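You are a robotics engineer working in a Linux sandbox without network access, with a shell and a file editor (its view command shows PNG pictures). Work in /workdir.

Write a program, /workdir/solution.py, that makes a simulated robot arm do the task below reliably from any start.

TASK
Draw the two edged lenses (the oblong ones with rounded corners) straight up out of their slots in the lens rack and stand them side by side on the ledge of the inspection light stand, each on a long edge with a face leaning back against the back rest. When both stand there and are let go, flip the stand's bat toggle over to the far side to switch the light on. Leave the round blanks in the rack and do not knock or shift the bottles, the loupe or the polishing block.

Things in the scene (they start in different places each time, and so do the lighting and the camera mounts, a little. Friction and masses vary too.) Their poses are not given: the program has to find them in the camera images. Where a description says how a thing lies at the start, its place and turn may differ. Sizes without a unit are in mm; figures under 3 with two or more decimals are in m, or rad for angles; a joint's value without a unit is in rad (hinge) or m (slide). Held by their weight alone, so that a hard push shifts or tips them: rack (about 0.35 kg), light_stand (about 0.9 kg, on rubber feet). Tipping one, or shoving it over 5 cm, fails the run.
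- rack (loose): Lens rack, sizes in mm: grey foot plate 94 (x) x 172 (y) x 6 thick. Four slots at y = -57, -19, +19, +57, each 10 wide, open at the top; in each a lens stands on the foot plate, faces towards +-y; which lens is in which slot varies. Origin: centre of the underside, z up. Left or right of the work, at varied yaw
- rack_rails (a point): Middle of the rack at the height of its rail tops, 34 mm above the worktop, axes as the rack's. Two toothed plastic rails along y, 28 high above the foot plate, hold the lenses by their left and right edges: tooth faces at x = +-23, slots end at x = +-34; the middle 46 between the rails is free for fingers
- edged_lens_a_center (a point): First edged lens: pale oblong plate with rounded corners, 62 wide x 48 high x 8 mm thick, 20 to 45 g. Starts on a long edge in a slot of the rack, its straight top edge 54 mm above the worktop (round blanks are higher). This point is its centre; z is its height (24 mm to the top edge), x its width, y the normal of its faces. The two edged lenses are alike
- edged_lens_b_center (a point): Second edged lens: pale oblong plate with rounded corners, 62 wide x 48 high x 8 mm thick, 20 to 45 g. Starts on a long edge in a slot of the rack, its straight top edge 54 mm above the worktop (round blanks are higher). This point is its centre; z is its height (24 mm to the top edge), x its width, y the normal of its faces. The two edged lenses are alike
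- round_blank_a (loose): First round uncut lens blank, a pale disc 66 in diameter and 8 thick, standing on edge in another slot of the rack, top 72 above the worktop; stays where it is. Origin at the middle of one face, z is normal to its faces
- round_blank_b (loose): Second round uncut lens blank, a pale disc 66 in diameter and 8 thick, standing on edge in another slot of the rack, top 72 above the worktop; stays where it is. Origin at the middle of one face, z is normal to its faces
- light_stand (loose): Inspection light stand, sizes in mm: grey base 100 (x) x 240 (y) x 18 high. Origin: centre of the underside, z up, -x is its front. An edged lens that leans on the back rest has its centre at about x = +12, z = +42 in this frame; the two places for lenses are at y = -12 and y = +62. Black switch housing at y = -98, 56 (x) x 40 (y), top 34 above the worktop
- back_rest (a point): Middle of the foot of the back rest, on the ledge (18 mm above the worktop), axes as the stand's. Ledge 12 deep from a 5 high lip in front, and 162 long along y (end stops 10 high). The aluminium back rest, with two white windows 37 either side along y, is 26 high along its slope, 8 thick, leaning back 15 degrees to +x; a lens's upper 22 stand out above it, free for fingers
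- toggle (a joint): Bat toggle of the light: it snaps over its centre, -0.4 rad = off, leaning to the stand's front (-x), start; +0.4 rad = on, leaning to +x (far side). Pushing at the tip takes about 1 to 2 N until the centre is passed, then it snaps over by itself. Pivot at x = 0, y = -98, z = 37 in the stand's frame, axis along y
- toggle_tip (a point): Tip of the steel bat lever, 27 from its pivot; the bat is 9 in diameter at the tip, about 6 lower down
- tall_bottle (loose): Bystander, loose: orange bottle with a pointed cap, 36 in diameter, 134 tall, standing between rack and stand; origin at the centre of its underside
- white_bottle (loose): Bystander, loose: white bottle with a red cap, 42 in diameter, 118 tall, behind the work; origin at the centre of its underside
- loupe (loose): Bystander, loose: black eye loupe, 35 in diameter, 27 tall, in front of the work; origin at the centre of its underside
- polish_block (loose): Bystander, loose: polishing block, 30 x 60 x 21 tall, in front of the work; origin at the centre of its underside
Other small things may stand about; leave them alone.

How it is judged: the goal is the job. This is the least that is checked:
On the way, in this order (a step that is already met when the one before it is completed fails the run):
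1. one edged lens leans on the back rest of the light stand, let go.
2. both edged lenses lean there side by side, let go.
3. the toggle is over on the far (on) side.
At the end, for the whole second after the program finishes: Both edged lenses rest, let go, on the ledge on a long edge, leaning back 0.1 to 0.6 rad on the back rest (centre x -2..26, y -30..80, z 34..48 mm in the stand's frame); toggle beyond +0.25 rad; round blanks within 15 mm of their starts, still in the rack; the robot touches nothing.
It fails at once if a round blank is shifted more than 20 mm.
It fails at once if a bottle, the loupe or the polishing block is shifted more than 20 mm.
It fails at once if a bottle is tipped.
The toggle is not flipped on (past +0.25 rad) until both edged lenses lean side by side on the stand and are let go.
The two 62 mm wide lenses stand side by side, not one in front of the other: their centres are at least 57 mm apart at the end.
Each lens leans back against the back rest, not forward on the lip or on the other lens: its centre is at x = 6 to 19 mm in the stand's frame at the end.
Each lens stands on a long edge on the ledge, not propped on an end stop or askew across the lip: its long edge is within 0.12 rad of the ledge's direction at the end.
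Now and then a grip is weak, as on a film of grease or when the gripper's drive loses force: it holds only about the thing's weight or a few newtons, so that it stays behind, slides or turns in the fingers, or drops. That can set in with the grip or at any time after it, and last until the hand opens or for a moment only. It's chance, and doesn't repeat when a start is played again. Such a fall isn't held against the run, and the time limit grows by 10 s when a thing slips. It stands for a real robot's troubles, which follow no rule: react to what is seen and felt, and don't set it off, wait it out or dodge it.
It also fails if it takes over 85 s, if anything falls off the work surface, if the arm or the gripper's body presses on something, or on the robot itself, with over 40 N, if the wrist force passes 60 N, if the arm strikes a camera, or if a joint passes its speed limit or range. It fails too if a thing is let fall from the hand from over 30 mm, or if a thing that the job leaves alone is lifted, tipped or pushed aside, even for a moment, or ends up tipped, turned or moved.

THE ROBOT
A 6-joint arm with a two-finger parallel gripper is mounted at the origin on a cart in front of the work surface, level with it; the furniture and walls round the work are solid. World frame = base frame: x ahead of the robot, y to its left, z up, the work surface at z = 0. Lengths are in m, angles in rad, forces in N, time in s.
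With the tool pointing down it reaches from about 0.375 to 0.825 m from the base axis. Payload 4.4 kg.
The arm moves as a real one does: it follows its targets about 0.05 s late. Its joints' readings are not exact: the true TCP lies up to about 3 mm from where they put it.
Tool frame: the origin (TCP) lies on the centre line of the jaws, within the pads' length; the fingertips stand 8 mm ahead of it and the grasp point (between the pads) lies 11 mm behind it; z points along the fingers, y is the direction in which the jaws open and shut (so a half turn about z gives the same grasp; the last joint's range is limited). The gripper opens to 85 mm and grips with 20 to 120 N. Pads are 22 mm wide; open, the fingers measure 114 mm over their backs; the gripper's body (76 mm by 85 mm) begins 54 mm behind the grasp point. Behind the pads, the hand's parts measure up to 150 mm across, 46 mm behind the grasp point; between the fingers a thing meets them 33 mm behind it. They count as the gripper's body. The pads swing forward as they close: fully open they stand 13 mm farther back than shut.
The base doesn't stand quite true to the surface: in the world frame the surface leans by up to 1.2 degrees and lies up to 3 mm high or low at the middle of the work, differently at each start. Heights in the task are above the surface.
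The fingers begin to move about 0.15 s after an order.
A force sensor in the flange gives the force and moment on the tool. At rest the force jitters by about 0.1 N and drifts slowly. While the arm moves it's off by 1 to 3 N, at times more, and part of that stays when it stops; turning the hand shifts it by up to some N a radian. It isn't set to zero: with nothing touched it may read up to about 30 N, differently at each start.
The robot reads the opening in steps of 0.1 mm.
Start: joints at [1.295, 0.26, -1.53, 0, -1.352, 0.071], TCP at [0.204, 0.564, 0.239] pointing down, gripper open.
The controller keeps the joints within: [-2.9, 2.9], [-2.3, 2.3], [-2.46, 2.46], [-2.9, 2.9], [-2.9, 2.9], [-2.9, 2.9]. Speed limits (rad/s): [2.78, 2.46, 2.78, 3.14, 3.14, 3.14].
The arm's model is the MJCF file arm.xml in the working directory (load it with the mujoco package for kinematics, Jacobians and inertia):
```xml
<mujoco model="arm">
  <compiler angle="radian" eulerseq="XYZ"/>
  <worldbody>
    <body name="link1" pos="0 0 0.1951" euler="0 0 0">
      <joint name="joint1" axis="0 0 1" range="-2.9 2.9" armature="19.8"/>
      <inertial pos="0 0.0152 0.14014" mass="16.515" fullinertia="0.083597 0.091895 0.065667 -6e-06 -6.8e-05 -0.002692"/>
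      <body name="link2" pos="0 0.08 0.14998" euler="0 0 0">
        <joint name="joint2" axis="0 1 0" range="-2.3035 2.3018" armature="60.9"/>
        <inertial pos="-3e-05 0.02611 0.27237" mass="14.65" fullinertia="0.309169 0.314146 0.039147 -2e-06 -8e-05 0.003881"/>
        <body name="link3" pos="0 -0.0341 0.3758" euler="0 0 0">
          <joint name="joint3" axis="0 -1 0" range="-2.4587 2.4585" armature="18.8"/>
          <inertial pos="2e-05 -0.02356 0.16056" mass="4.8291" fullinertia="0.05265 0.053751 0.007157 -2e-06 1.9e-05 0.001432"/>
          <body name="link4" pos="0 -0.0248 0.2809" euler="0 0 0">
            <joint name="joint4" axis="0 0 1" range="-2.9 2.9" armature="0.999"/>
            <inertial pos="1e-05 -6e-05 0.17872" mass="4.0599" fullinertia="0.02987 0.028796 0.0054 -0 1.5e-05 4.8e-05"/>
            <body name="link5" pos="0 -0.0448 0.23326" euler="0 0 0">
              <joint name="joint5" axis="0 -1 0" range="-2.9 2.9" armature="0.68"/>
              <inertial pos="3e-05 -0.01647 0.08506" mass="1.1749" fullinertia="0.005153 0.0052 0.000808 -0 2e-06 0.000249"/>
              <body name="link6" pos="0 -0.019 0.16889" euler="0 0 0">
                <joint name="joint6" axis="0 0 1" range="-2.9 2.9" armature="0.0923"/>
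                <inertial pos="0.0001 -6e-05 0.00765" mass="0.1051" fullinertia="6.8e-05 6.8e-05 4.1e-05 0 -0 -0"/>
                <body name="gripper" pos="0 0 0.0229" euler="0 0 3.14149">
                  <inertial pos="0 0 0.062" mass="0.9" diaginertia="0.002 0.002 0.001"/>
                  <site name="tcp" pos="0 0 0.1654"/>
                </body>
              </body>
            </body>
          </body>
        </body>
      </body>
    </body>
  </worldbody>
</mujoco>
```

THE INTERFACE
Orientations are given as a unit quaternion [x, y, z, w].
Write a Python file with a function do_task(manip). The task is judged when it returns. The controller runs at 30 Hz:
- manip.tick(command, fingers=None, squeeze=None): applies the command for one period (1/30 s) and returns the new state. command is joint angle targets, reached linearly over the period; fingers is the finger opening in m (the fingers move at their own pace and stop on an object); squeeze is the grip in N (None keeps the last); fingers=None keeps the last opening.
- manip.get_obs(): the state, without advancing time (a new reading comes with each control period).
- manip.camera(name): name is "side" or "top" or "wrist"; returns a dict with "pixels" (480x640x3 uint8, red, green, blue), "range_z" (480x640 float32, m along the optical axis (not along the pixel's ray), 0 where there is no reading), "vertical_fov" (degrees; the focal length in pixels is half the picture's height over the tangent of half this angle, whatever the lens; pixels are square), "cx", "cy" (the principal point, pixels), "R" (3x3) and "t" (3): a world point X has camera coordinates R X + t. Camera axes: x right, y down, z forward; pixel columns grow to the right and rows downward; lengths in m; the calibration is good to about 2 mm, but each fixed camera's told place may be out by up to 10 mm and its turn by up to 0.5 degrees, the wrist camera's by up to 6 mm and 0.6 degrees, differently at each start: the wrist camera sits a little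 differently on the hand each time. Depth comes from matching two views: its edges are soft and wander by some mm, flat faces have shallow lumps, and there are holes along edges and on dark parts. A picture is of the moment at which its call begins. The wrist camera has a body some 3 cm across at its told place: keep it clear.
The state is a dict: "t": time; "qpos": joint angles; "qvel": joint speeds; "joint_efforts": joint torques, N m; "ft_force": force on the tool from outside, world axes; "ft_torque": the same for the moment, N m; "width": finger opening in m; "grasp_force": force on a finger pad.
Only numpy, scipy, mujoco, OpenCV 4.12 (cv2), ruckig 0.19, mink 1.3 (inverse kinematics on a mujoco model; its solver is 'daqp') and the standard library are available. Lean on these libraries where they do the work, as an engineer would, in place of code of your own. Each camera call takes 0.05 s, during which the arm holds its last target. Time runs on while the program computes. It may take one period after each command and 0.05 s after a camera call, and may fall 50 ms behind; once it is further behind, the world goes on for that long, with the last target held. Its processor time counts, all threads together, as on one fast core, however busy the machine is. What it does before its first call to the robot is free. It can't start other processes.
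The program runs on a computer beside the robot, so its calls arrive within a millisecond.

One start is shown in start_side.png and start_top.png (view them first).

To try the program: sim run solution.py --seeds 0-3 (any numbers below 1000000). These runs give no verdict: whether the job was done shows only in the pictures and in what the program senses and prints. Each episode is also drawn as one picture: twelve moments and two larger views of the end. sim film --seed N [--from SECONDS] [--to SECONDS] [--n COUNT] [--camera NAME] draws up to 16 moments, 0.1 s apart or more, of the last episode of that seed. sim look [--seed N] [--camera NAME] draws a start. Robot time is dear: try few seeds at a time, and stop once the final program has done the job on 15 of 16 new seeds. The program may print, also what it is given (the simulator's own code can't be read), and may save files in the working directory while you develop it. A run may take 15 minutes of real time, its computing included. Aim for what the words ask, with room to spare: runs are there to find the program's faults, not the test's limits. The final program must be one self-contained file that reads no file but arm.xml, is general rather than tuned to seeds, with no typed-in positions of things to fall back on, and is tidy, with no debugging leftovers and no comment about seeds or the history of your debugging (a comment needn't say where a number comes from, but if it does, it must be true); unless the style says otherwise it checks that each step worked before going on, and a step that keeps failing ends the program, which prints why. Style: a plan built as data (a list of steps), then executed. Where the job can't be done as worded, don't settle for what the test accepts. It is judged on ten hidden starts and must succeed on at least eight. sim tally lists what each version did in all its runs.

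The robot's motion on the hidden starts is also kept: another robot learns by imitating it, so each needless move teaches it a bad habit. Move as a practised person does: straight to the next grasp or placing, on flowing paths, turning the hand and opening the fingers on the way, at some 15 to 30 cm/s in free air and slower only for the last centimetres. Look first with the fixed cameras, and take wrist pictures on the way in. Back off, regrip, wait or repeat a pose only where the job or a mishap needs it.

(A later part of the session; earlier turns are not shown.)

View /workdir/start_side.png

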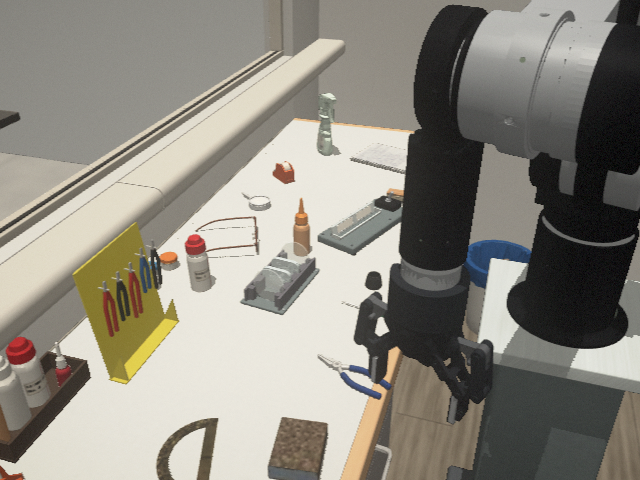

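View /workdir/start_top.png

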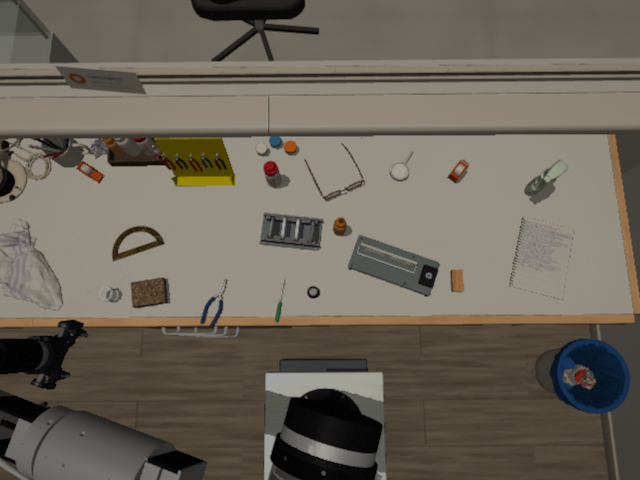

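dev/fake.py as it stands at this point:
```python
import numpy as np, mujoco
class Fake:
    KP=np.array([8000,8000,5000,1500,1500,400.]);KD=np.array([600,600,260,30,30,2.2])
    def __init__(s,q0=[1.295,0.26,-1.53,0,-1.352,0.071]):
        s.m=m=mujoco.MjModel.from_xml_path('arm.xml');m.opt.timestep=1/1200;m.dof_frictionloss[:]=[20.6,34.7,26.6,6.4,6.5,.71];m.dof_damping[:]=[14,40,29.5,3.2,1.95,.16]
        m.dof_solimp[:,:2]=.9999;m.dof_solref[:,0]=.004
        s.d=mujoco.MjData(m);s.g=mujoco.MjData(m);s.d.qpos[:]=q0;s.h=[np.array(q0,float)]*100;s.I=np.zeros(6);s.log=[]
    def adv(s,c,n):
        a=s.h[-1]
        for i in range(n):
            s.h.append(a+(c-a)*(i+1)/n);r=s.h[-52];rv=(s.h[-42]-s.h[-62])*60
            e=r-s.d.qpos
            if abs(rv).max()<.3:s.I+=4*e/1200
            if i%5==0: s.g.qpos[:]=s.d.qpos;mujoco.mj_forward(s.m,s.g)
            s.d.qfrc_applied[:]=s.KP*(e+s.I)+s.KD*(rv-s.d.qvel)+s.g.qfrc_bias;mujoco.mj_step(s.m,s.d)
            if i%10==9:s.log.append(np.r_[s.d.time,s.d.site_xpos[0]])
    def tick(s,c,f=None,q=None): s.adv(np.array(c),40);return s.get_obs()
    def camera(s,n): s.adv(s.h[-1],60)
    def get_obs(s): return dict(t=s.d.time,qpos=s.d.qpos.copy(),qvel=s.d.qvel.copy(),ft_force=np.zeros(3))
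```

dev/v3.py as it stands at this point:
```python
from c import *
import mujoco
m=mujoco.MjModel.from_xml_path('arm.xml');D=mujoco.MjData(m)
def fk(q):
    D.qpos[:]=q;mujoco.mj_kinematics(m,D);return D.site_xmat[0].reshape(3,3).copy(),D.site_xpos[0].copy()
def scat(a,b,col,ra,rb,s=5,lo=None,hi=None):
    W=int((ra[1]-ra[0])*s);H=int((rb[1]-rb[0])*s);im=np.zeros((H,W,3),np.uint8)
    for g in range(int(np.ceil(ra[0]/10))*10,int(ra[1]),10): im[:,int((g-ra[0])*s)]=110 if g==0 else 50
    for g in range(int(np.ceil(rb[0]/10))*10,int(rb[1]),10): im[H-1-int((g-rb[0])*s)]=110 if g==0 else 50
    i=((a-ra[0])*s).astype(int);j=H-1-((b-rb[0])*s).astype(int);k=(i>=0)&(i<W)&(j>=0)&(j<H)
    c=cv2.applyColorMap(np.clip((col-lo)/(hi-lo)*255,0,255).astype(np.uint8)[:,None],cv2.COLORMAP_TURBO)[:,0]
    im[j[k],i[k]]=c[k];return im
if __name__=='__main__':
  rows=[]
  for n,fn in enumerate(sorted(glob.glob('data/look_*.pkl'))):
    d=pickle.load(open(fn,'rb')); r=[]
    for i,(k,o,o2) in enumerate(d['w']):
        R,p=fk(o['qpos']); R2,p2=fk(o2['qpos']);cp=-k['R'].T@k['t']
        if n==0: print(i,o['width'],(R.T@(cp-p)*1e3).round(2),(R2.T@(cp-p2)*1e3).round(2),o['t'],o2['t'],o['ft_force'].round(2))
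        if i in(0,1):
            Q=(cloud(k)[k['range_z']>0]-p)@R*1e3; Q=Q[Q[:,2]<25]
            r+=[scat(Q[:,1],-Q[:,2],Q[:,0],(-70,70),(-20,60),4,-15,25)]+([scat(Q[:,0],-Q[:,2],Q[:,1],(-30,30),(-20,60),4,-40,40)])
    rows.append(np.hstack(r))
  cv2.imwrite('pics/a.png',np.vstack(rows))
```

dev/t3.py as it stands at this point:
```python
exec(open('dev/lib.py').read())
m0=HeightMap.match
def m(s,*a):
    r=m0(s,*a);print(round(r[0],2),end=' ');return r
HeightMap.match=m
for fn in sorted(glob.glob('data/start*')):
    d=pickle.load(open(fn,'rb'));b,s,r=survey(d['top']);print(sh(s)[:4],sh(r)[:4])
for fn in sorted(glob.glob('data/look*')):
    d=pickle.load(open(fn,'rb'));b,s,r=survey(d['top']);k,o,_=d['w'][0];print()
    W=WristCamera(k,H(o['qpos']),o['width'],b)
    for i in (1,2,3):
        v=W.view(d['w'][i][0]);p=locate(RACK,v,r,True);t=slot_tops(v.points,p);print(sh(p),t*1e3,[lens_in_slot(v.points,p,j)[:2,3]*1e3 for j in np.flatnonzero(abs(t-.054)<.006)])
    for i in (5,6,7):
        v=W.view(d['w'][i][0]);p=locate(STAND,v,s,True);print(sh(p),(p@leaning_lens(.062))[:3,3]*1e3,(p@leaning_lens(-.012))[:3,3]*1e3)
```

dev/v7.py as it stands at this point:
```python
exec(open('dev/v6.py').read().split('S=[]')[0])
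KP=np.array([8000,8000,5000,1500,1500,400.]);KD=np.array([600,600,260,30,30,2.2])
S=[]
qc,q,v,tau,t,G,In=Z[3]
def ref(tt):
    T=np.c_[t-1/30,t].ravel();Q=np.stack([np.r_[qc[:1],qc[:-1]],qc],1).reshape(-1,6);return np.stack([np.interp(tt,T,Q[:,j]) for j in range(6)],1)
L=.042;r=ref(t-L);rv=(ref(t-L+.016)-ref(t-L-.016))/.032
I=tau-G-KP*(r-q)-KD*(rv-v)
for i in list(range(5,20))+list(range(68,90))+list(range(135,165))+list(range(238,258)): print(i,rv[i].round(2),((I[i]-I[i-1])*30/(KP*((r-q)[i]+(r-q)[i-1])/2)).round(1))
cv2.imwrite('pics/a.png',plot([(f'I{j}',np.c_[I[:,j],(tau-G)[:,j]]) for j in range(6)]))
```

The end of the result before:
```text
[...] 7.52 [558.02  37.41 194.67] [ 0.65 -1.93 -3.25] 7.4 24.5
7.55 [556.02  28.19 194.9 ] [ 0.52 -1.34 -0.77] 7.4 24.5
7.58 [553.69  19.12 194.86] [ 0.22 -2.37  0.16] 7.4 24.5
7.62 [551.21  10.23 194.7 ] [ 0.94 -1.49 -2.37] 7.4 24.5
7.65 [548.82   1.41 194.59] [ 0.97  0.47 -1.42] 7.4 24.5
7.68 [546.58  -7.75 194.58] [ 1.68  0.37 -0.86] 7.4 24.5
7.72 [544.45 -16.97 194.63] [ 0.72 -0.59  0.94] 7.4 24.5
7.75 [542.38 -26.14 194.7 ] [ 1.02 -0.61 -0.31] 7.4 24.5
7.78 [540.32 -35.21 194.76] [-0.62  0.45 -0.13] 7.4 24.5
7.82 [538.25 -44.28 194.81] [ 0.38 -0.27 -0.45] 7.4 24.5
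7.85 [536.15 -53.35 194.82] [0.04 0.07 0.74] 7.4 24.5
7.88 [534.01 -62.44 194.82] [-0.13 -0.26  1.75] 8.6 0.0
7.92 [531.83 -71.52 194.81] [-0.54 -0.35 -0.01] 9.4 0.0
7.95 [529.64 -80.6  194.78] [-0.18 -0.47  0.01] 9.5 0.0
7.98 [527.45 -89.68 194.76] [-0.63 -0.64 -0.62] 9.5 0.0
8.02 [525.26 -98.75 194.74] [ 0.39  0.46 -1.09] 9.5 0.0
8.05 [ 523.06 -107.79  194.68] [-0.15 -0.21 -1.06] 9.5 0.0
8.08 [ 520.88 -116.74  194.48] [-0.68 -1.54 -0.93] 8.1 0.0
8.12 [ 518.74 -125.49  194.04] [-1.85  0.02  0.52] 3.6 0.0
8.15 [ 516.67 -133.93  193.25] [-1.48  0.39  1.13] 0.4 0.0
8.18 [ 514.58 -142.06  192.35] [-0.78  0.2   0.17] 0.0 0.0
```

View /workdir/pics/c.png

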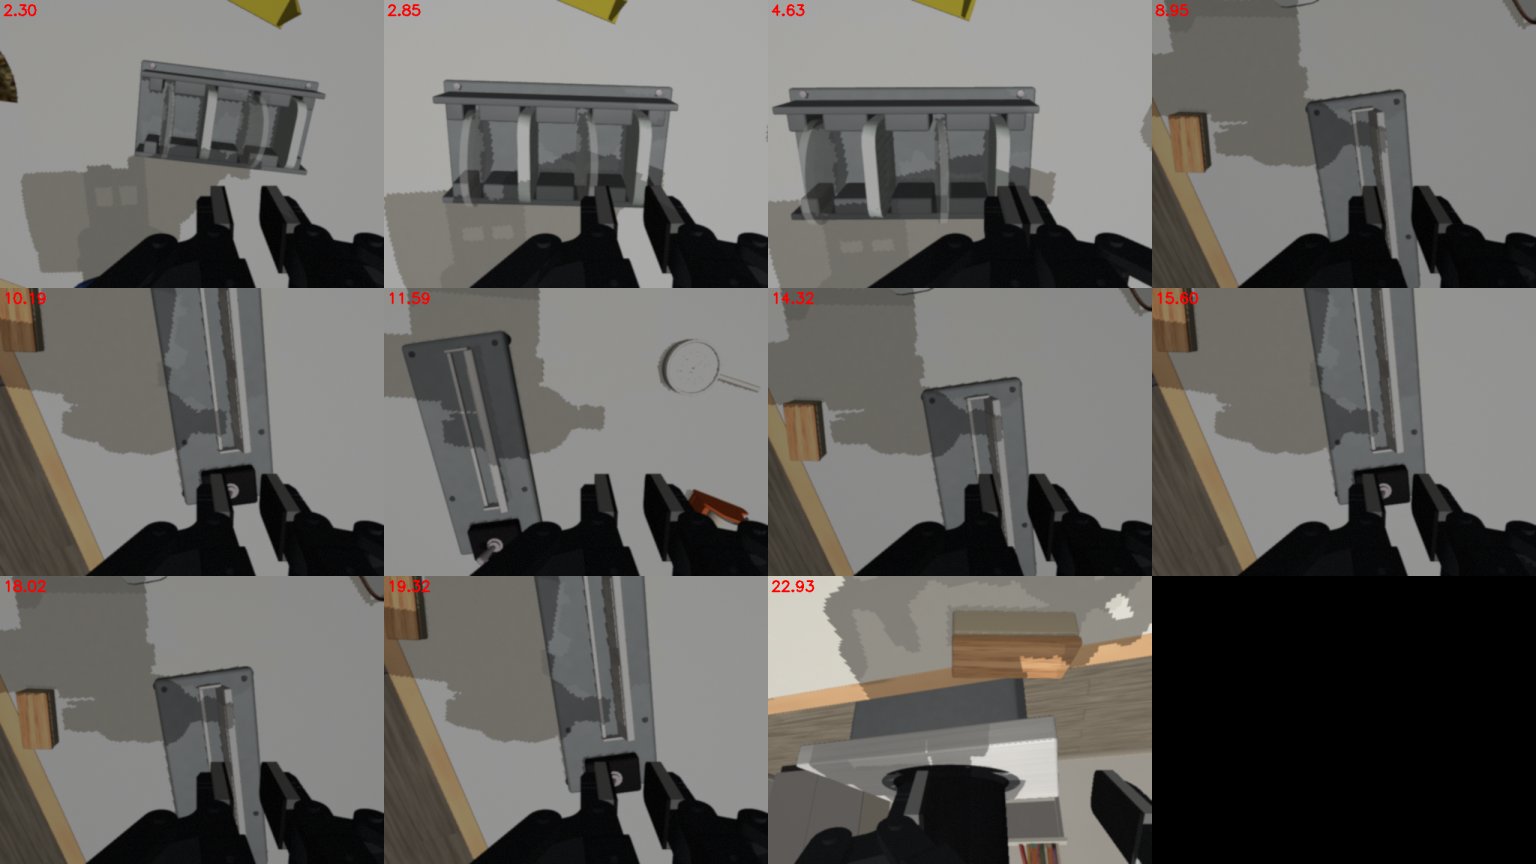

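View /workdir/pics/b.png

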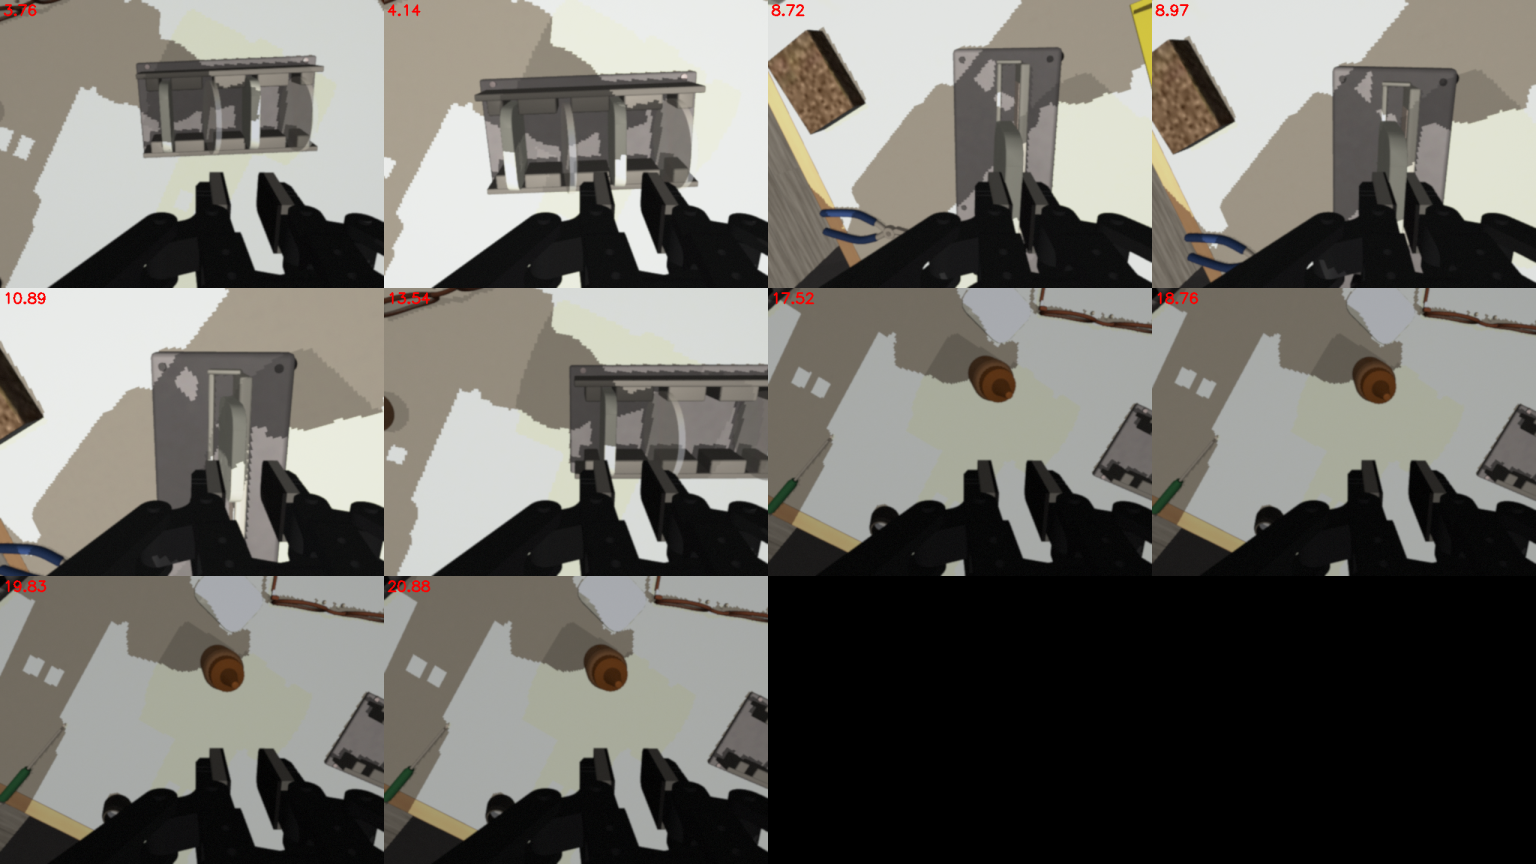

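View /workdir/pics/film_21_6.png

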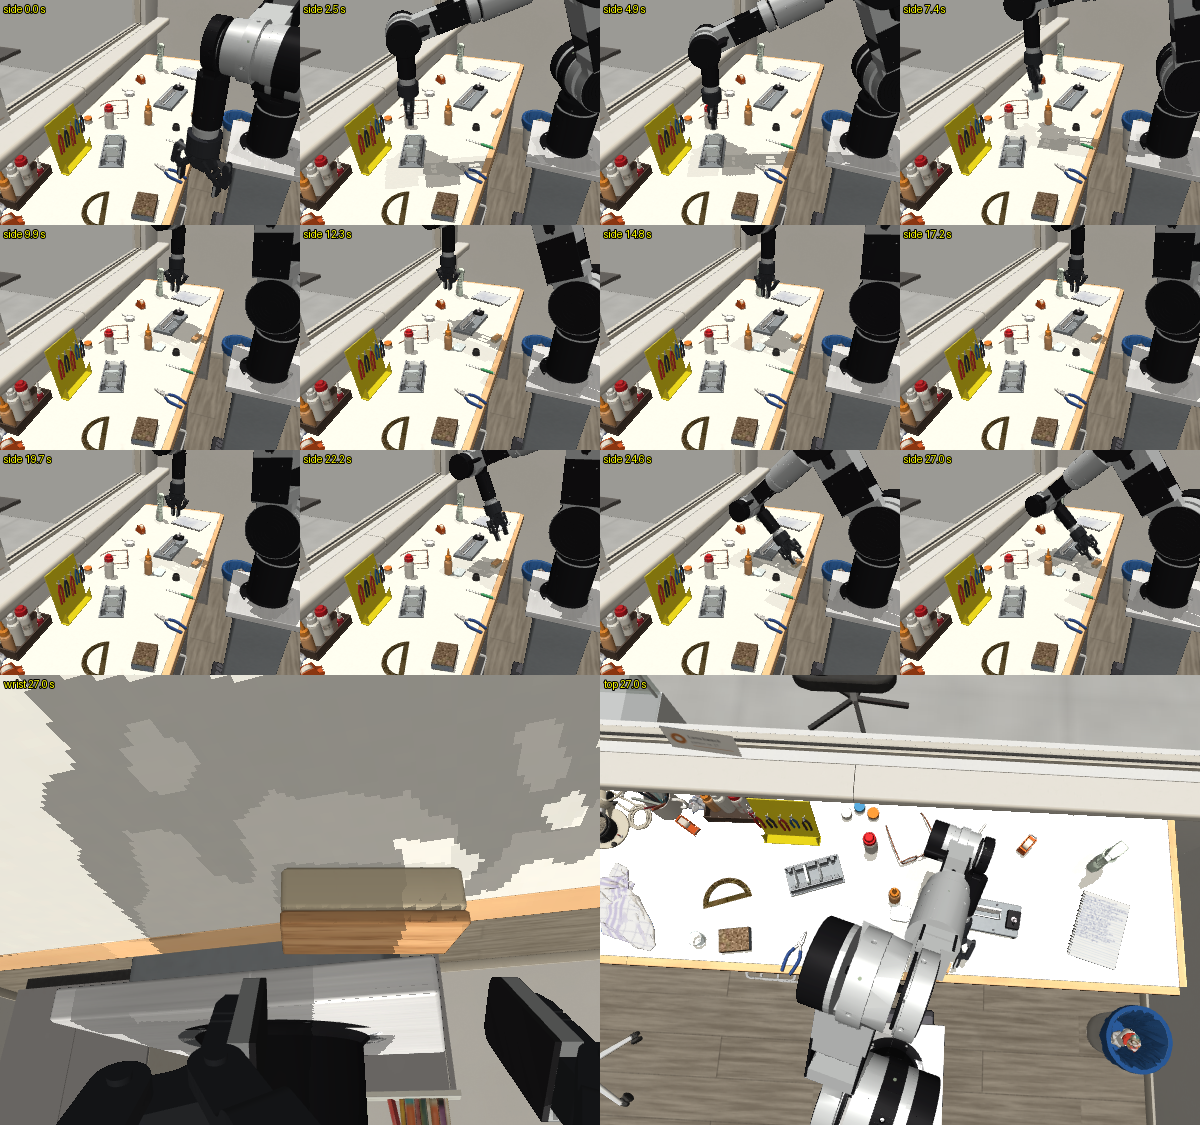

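```bash
cd /workdir; cat > dev/t8.py <<'E'
exec(open('dev/lib.py').read())
from fake import Fake
d=pickle.load(open('data/run_15569_1816.pkl','rb'));tr=d['tr'];F=np.array([o['ft_force'] for *_,o in tr]);t=np.array([o['t'] for *_,o in tr])
from scipy.ndimage import median_filter
R=F-median_filter(F,(41,1));k=np.linalg.norm(R,axis=1)>5
for i in np.flatnonzero(k):print(round(t[i],2),R[i],round(tr[i][2]['width']*1e3,1),round(tr[i][2]['grasp_force'],1))
d=pickle.load(open('data/run_15486_1817.pkl','rb'));p=d['pics'];j=Job(Fake());b,j.stand,r,j.afar=survey(p[1][1])[:4];W=WristCamera(p[0][1],H(p[0][2]['qpos']),p[0][2]['width'],b)
V=[W.view(k) for n,k,o,i in p[2:]];j.rack=search_near(RACK,V[0],r);j.see_rack(V[0]);j.afar=out_of(frame(*(j.rack-r)[:3,3]),j.afar);j.see_stand(V[2])
v=V[6];S=j.scene=j.scene_in(v);L=find_lens(v,S.loose,S.solids);S.leave_out(L);L=laid_flat(L,v.bench);print(L)
for n,G in enumerate(OTHER_GRASPS):
  for f in LENS_SYMMETRIES:
    h=L@f@G.hand
    if tilt_of(h)>1.12:continue
    out=[]
    for sh_,m in((finger_shape(G.span,G.opening),.4),(hand_shape(G.opening),4)):
        out+=[round(np.sort(sh_.distance(into(h,P)))[2]*1e3,1) for P in(S.loose,S.afar)]+[round(into(S.bench,out_of(h,sh_.surface(1.)))[:,2].min()*1e3,1)]
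    print(n,G.span,Arm.state_of(h)[3:],[float(o) for o in out],S.clears(h,G),S.allows(j.arm,h,G))
print(len(S.free_spots(L)))
from v3 import scat
P=np.vstack([S.afar,S.loose,out_of(L,LENS_POINTS)])*1e3;cv2.imwrite('pics/a.png',scat(-P[:,1],P[:,0],P[:,2],(-250,200),(350,800),2,-20,140))
E
python dev/t8.py
```

View /workdir/pics/a.png

```text
5.96 [-0.8   1.34  8.76] 7.4 21.3
5.99 [-0.35  1.14  6.04] 7.4 25.9
6.02 [-0.56  0.9   5.34] 7.4 25.7
6.06 [-0.43  1.02  5.05] 7.4 25.7
10.29 [0.18 0.27 8.18] 7.4 26.1
10.32 [ 2.   -0.25 13.83] 7.4 26.9
10.36 [ 1.89 -0.21 13.02] 7.4 26.9
10.39 [ 1.88 -0.18 13.36] 7.4 26.9
10.42 [ 1.9   0.02 13.3 ] 7.4 26.9
14.86 [-0.4   0.82  6.98] 7.4 21.1
14.89 [0.29 0.48 5.  ] 7.4 25.8
22.51 [-2.4  -0.76 28.75] 60.9 37.9
22.54 [-0.95 -0.   32.92] 60.9 38.2
22.58 [-1.11  0.05 33.46] 60.9 38.3
22.61 [-0.98  0.03 32.79] 60.9 38.3
22.64 [-1.48 -0.65 21.95] 60.9 37.9
26.31 [-2.57 -0.04 13.75] 60.6 44.7
26.34 [-2.31  1.57 31.67] 60.6 46.6
26.38 [-2.39  1.21 31.81] 60.6 46.6
26.41 [-2.16  1.36 31.7 ] 60.6 46.6
26.44 [-2.07  1.1  31.46] 60.6 46.6
34.39 [-4.48  1.79 20.63] 60.1 39.4
34.42 [-2.78  4.17 21.92] 60.0 38.8
34.46 [-2.64  4.72 21.97] 59.9 38.7
34.49 [-2.68  4.4  22.07] 59.9 38.7
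34.52 [-3.23  3.11 19.44] 59.9 39.2
34.56 [-1.97 -1.51  7.76] 59.8 41.7
39.71 [0.6  1.   6.06] 59.5 43.5
39.74 [0.85 1.6  9.85] 59.5 43.7
39.78 [0.41 1.66 9.89] 59.5 43.7
39.81 [ 0.54  1.49 10.11] 59.5 43.7
39.84 [0.71 1.5  9.87] 59.5 43.7
[[-0.17  0.   -0.99  0.62]
 [-0.99 -0.02  0.17  0.03]
 [-0.02  1.    0.    0.  ]
 [ 0.    0.    0.    1.  ]]
3 0.062 [ 0.02  0.   -0.17] [12.3, 17.9, 1.2, 2.7, 0.2, 46.6] False False
3 0.062 [-0.02 -0.    2.98] [12.3, 17.9, 1.2, 2.7, -5.2, 46.6] False False
4 0.048 [ 0.   -0.02  1.4 ] [9.6, 14.6, 1.2, -1.6, 14.0, 45.6] False False
4 0.048 [-0.    0.02 -1.74] [9.6, 14.6, 1.2, -1.6, 14.0, 45.6] False False
5 0.062 [ 0.02 -0.34 -0.17] [14.3, 14.2, 1.2, -18.0, -5.2, 40.8] False False
5 0.062 [-0.02 -0.35  2.98] [7.6, 19.2, 1.2, 7.3, 2.2, 40.8] False False
6 0.048 [ 0.   -0.37  1.4 ] [6.4, 16.1, 1.2, -16.4, -2.1, 39.8] False False
6 0.048 [-0.   -0.33 -1.74] [10.2, 10.0, 1.2, 11.2, 6.0, 39.8] False False
7 0.062 [ 0.02 -0.61 -0.17] [15.2, 13.5, 1.2, -20.5, -8.2, 33.2] False False
7 0.062 [-0.02 -0.62  2.98] [0.8, 16.5, 1.2, -1.4, -35.7, 33.2] False False
8 0.048 [ 0.   -0.63  1.4 ] [1.1, 13.5, 1.2, -10.6, -2.1, 32.4] False False
8 0.048 [-0.   -0.59 -1.74] [10.6, 9.8, 1.2, 23.7, -3.7, 32.4] False False
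9 0.062 [ 0.02 -0.96 -0.17] [15.3, 11.3, 1.2, -20.5, -11.6, 17.8] False False
9 0.062 [-0.02 -0.96  2.98] [-7.1, 9.3, 1.2, -9.0, -65.6, 17.8] False False
10 0.048 [ 0.   -0.98  1.4 ] [-6.6, 7.0, 1.2, -10.7, 5.1, 19.3] False False
10 0.048 [-0.   -0.94 -1.74] [10.6, 12.6, 1.2, 40.6, -11.9, 19.3] False False
11 0.062 [ 0.02  0.   -0.17] [12.3, 17.9, 1.2, 2.7, 0.2, 44.8] False False
11 0.062 [-0.02 -0.    2.98] [12.3, 17.9, 1.2, 2.7, -5.2, 44.8] False False
12 0.048 [ 0.   -0.02  1.4 ] [9.6, 14.6, 1.2, -1.6, 14.0, 44.3] False False
12 0.048 [-0.    0.02 -1.74] [9.6, 14.6, 1.2, -1.6, 14.0, 44.3] False False
13 0.062 [ 0.02 -0.34 -0.17] [14.3, 14.2, 1.2, -18.0, -5.2, 39.1] False False
13 0.062 [-0.02 -0.35  2.98] [7.6, 19.2, 1.2, 5.9, 2.2, 39.1] False False
14 0.048 [ 0.   -0.37  1.4 ] [6.4, 16.1, 1.2, -15.2, -2.1, 38.6] False False
14 0.048 [-0.   -0.33 -1.74] [10.2, 10.0, 1.2, 11.2, 6.7, 38.6] False False
15 0.062 [ 0.02 -0.61 -0.17] [15.2, 13.5, 1.2, -20.5, -8.2, 31.7] False False
15 0.062 [-0.02 -0.62  2.98] [0.8, 16.5, 1.2, -2.0, -35.7, 31.7] False False
16 0.048 [ 0.   -0.63  1.4 ] [1.5, 13.5, 1.2, -10.6, -2.1, 31.3] False False
16 0.048 [-0.   -0.59 -1.74] [10.6, 9.8, 1.2, 23.5, -2.8, 31.3] False False
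17 0.062 [ 0.02 -0.96 -0.17] [15.3, 11.3, 1.2, -20.5, -11.6, 17.8] False False
17 0.062 [-0.02 -0.96  2.98] [-7.1, 9.3, 1.2, -9.0, -65.6, 17.8] False False
18 0.048 [ 0.   -0.98  1.4 ] [-5.0, 7.0, 1.2, -10.7, 4.2, 18.5] False False
18 0.048 [-0.   -0.94 -1.74] [10.6, 14.7, 1.2, 39.9, -11.9, 18.5] False False
25
```

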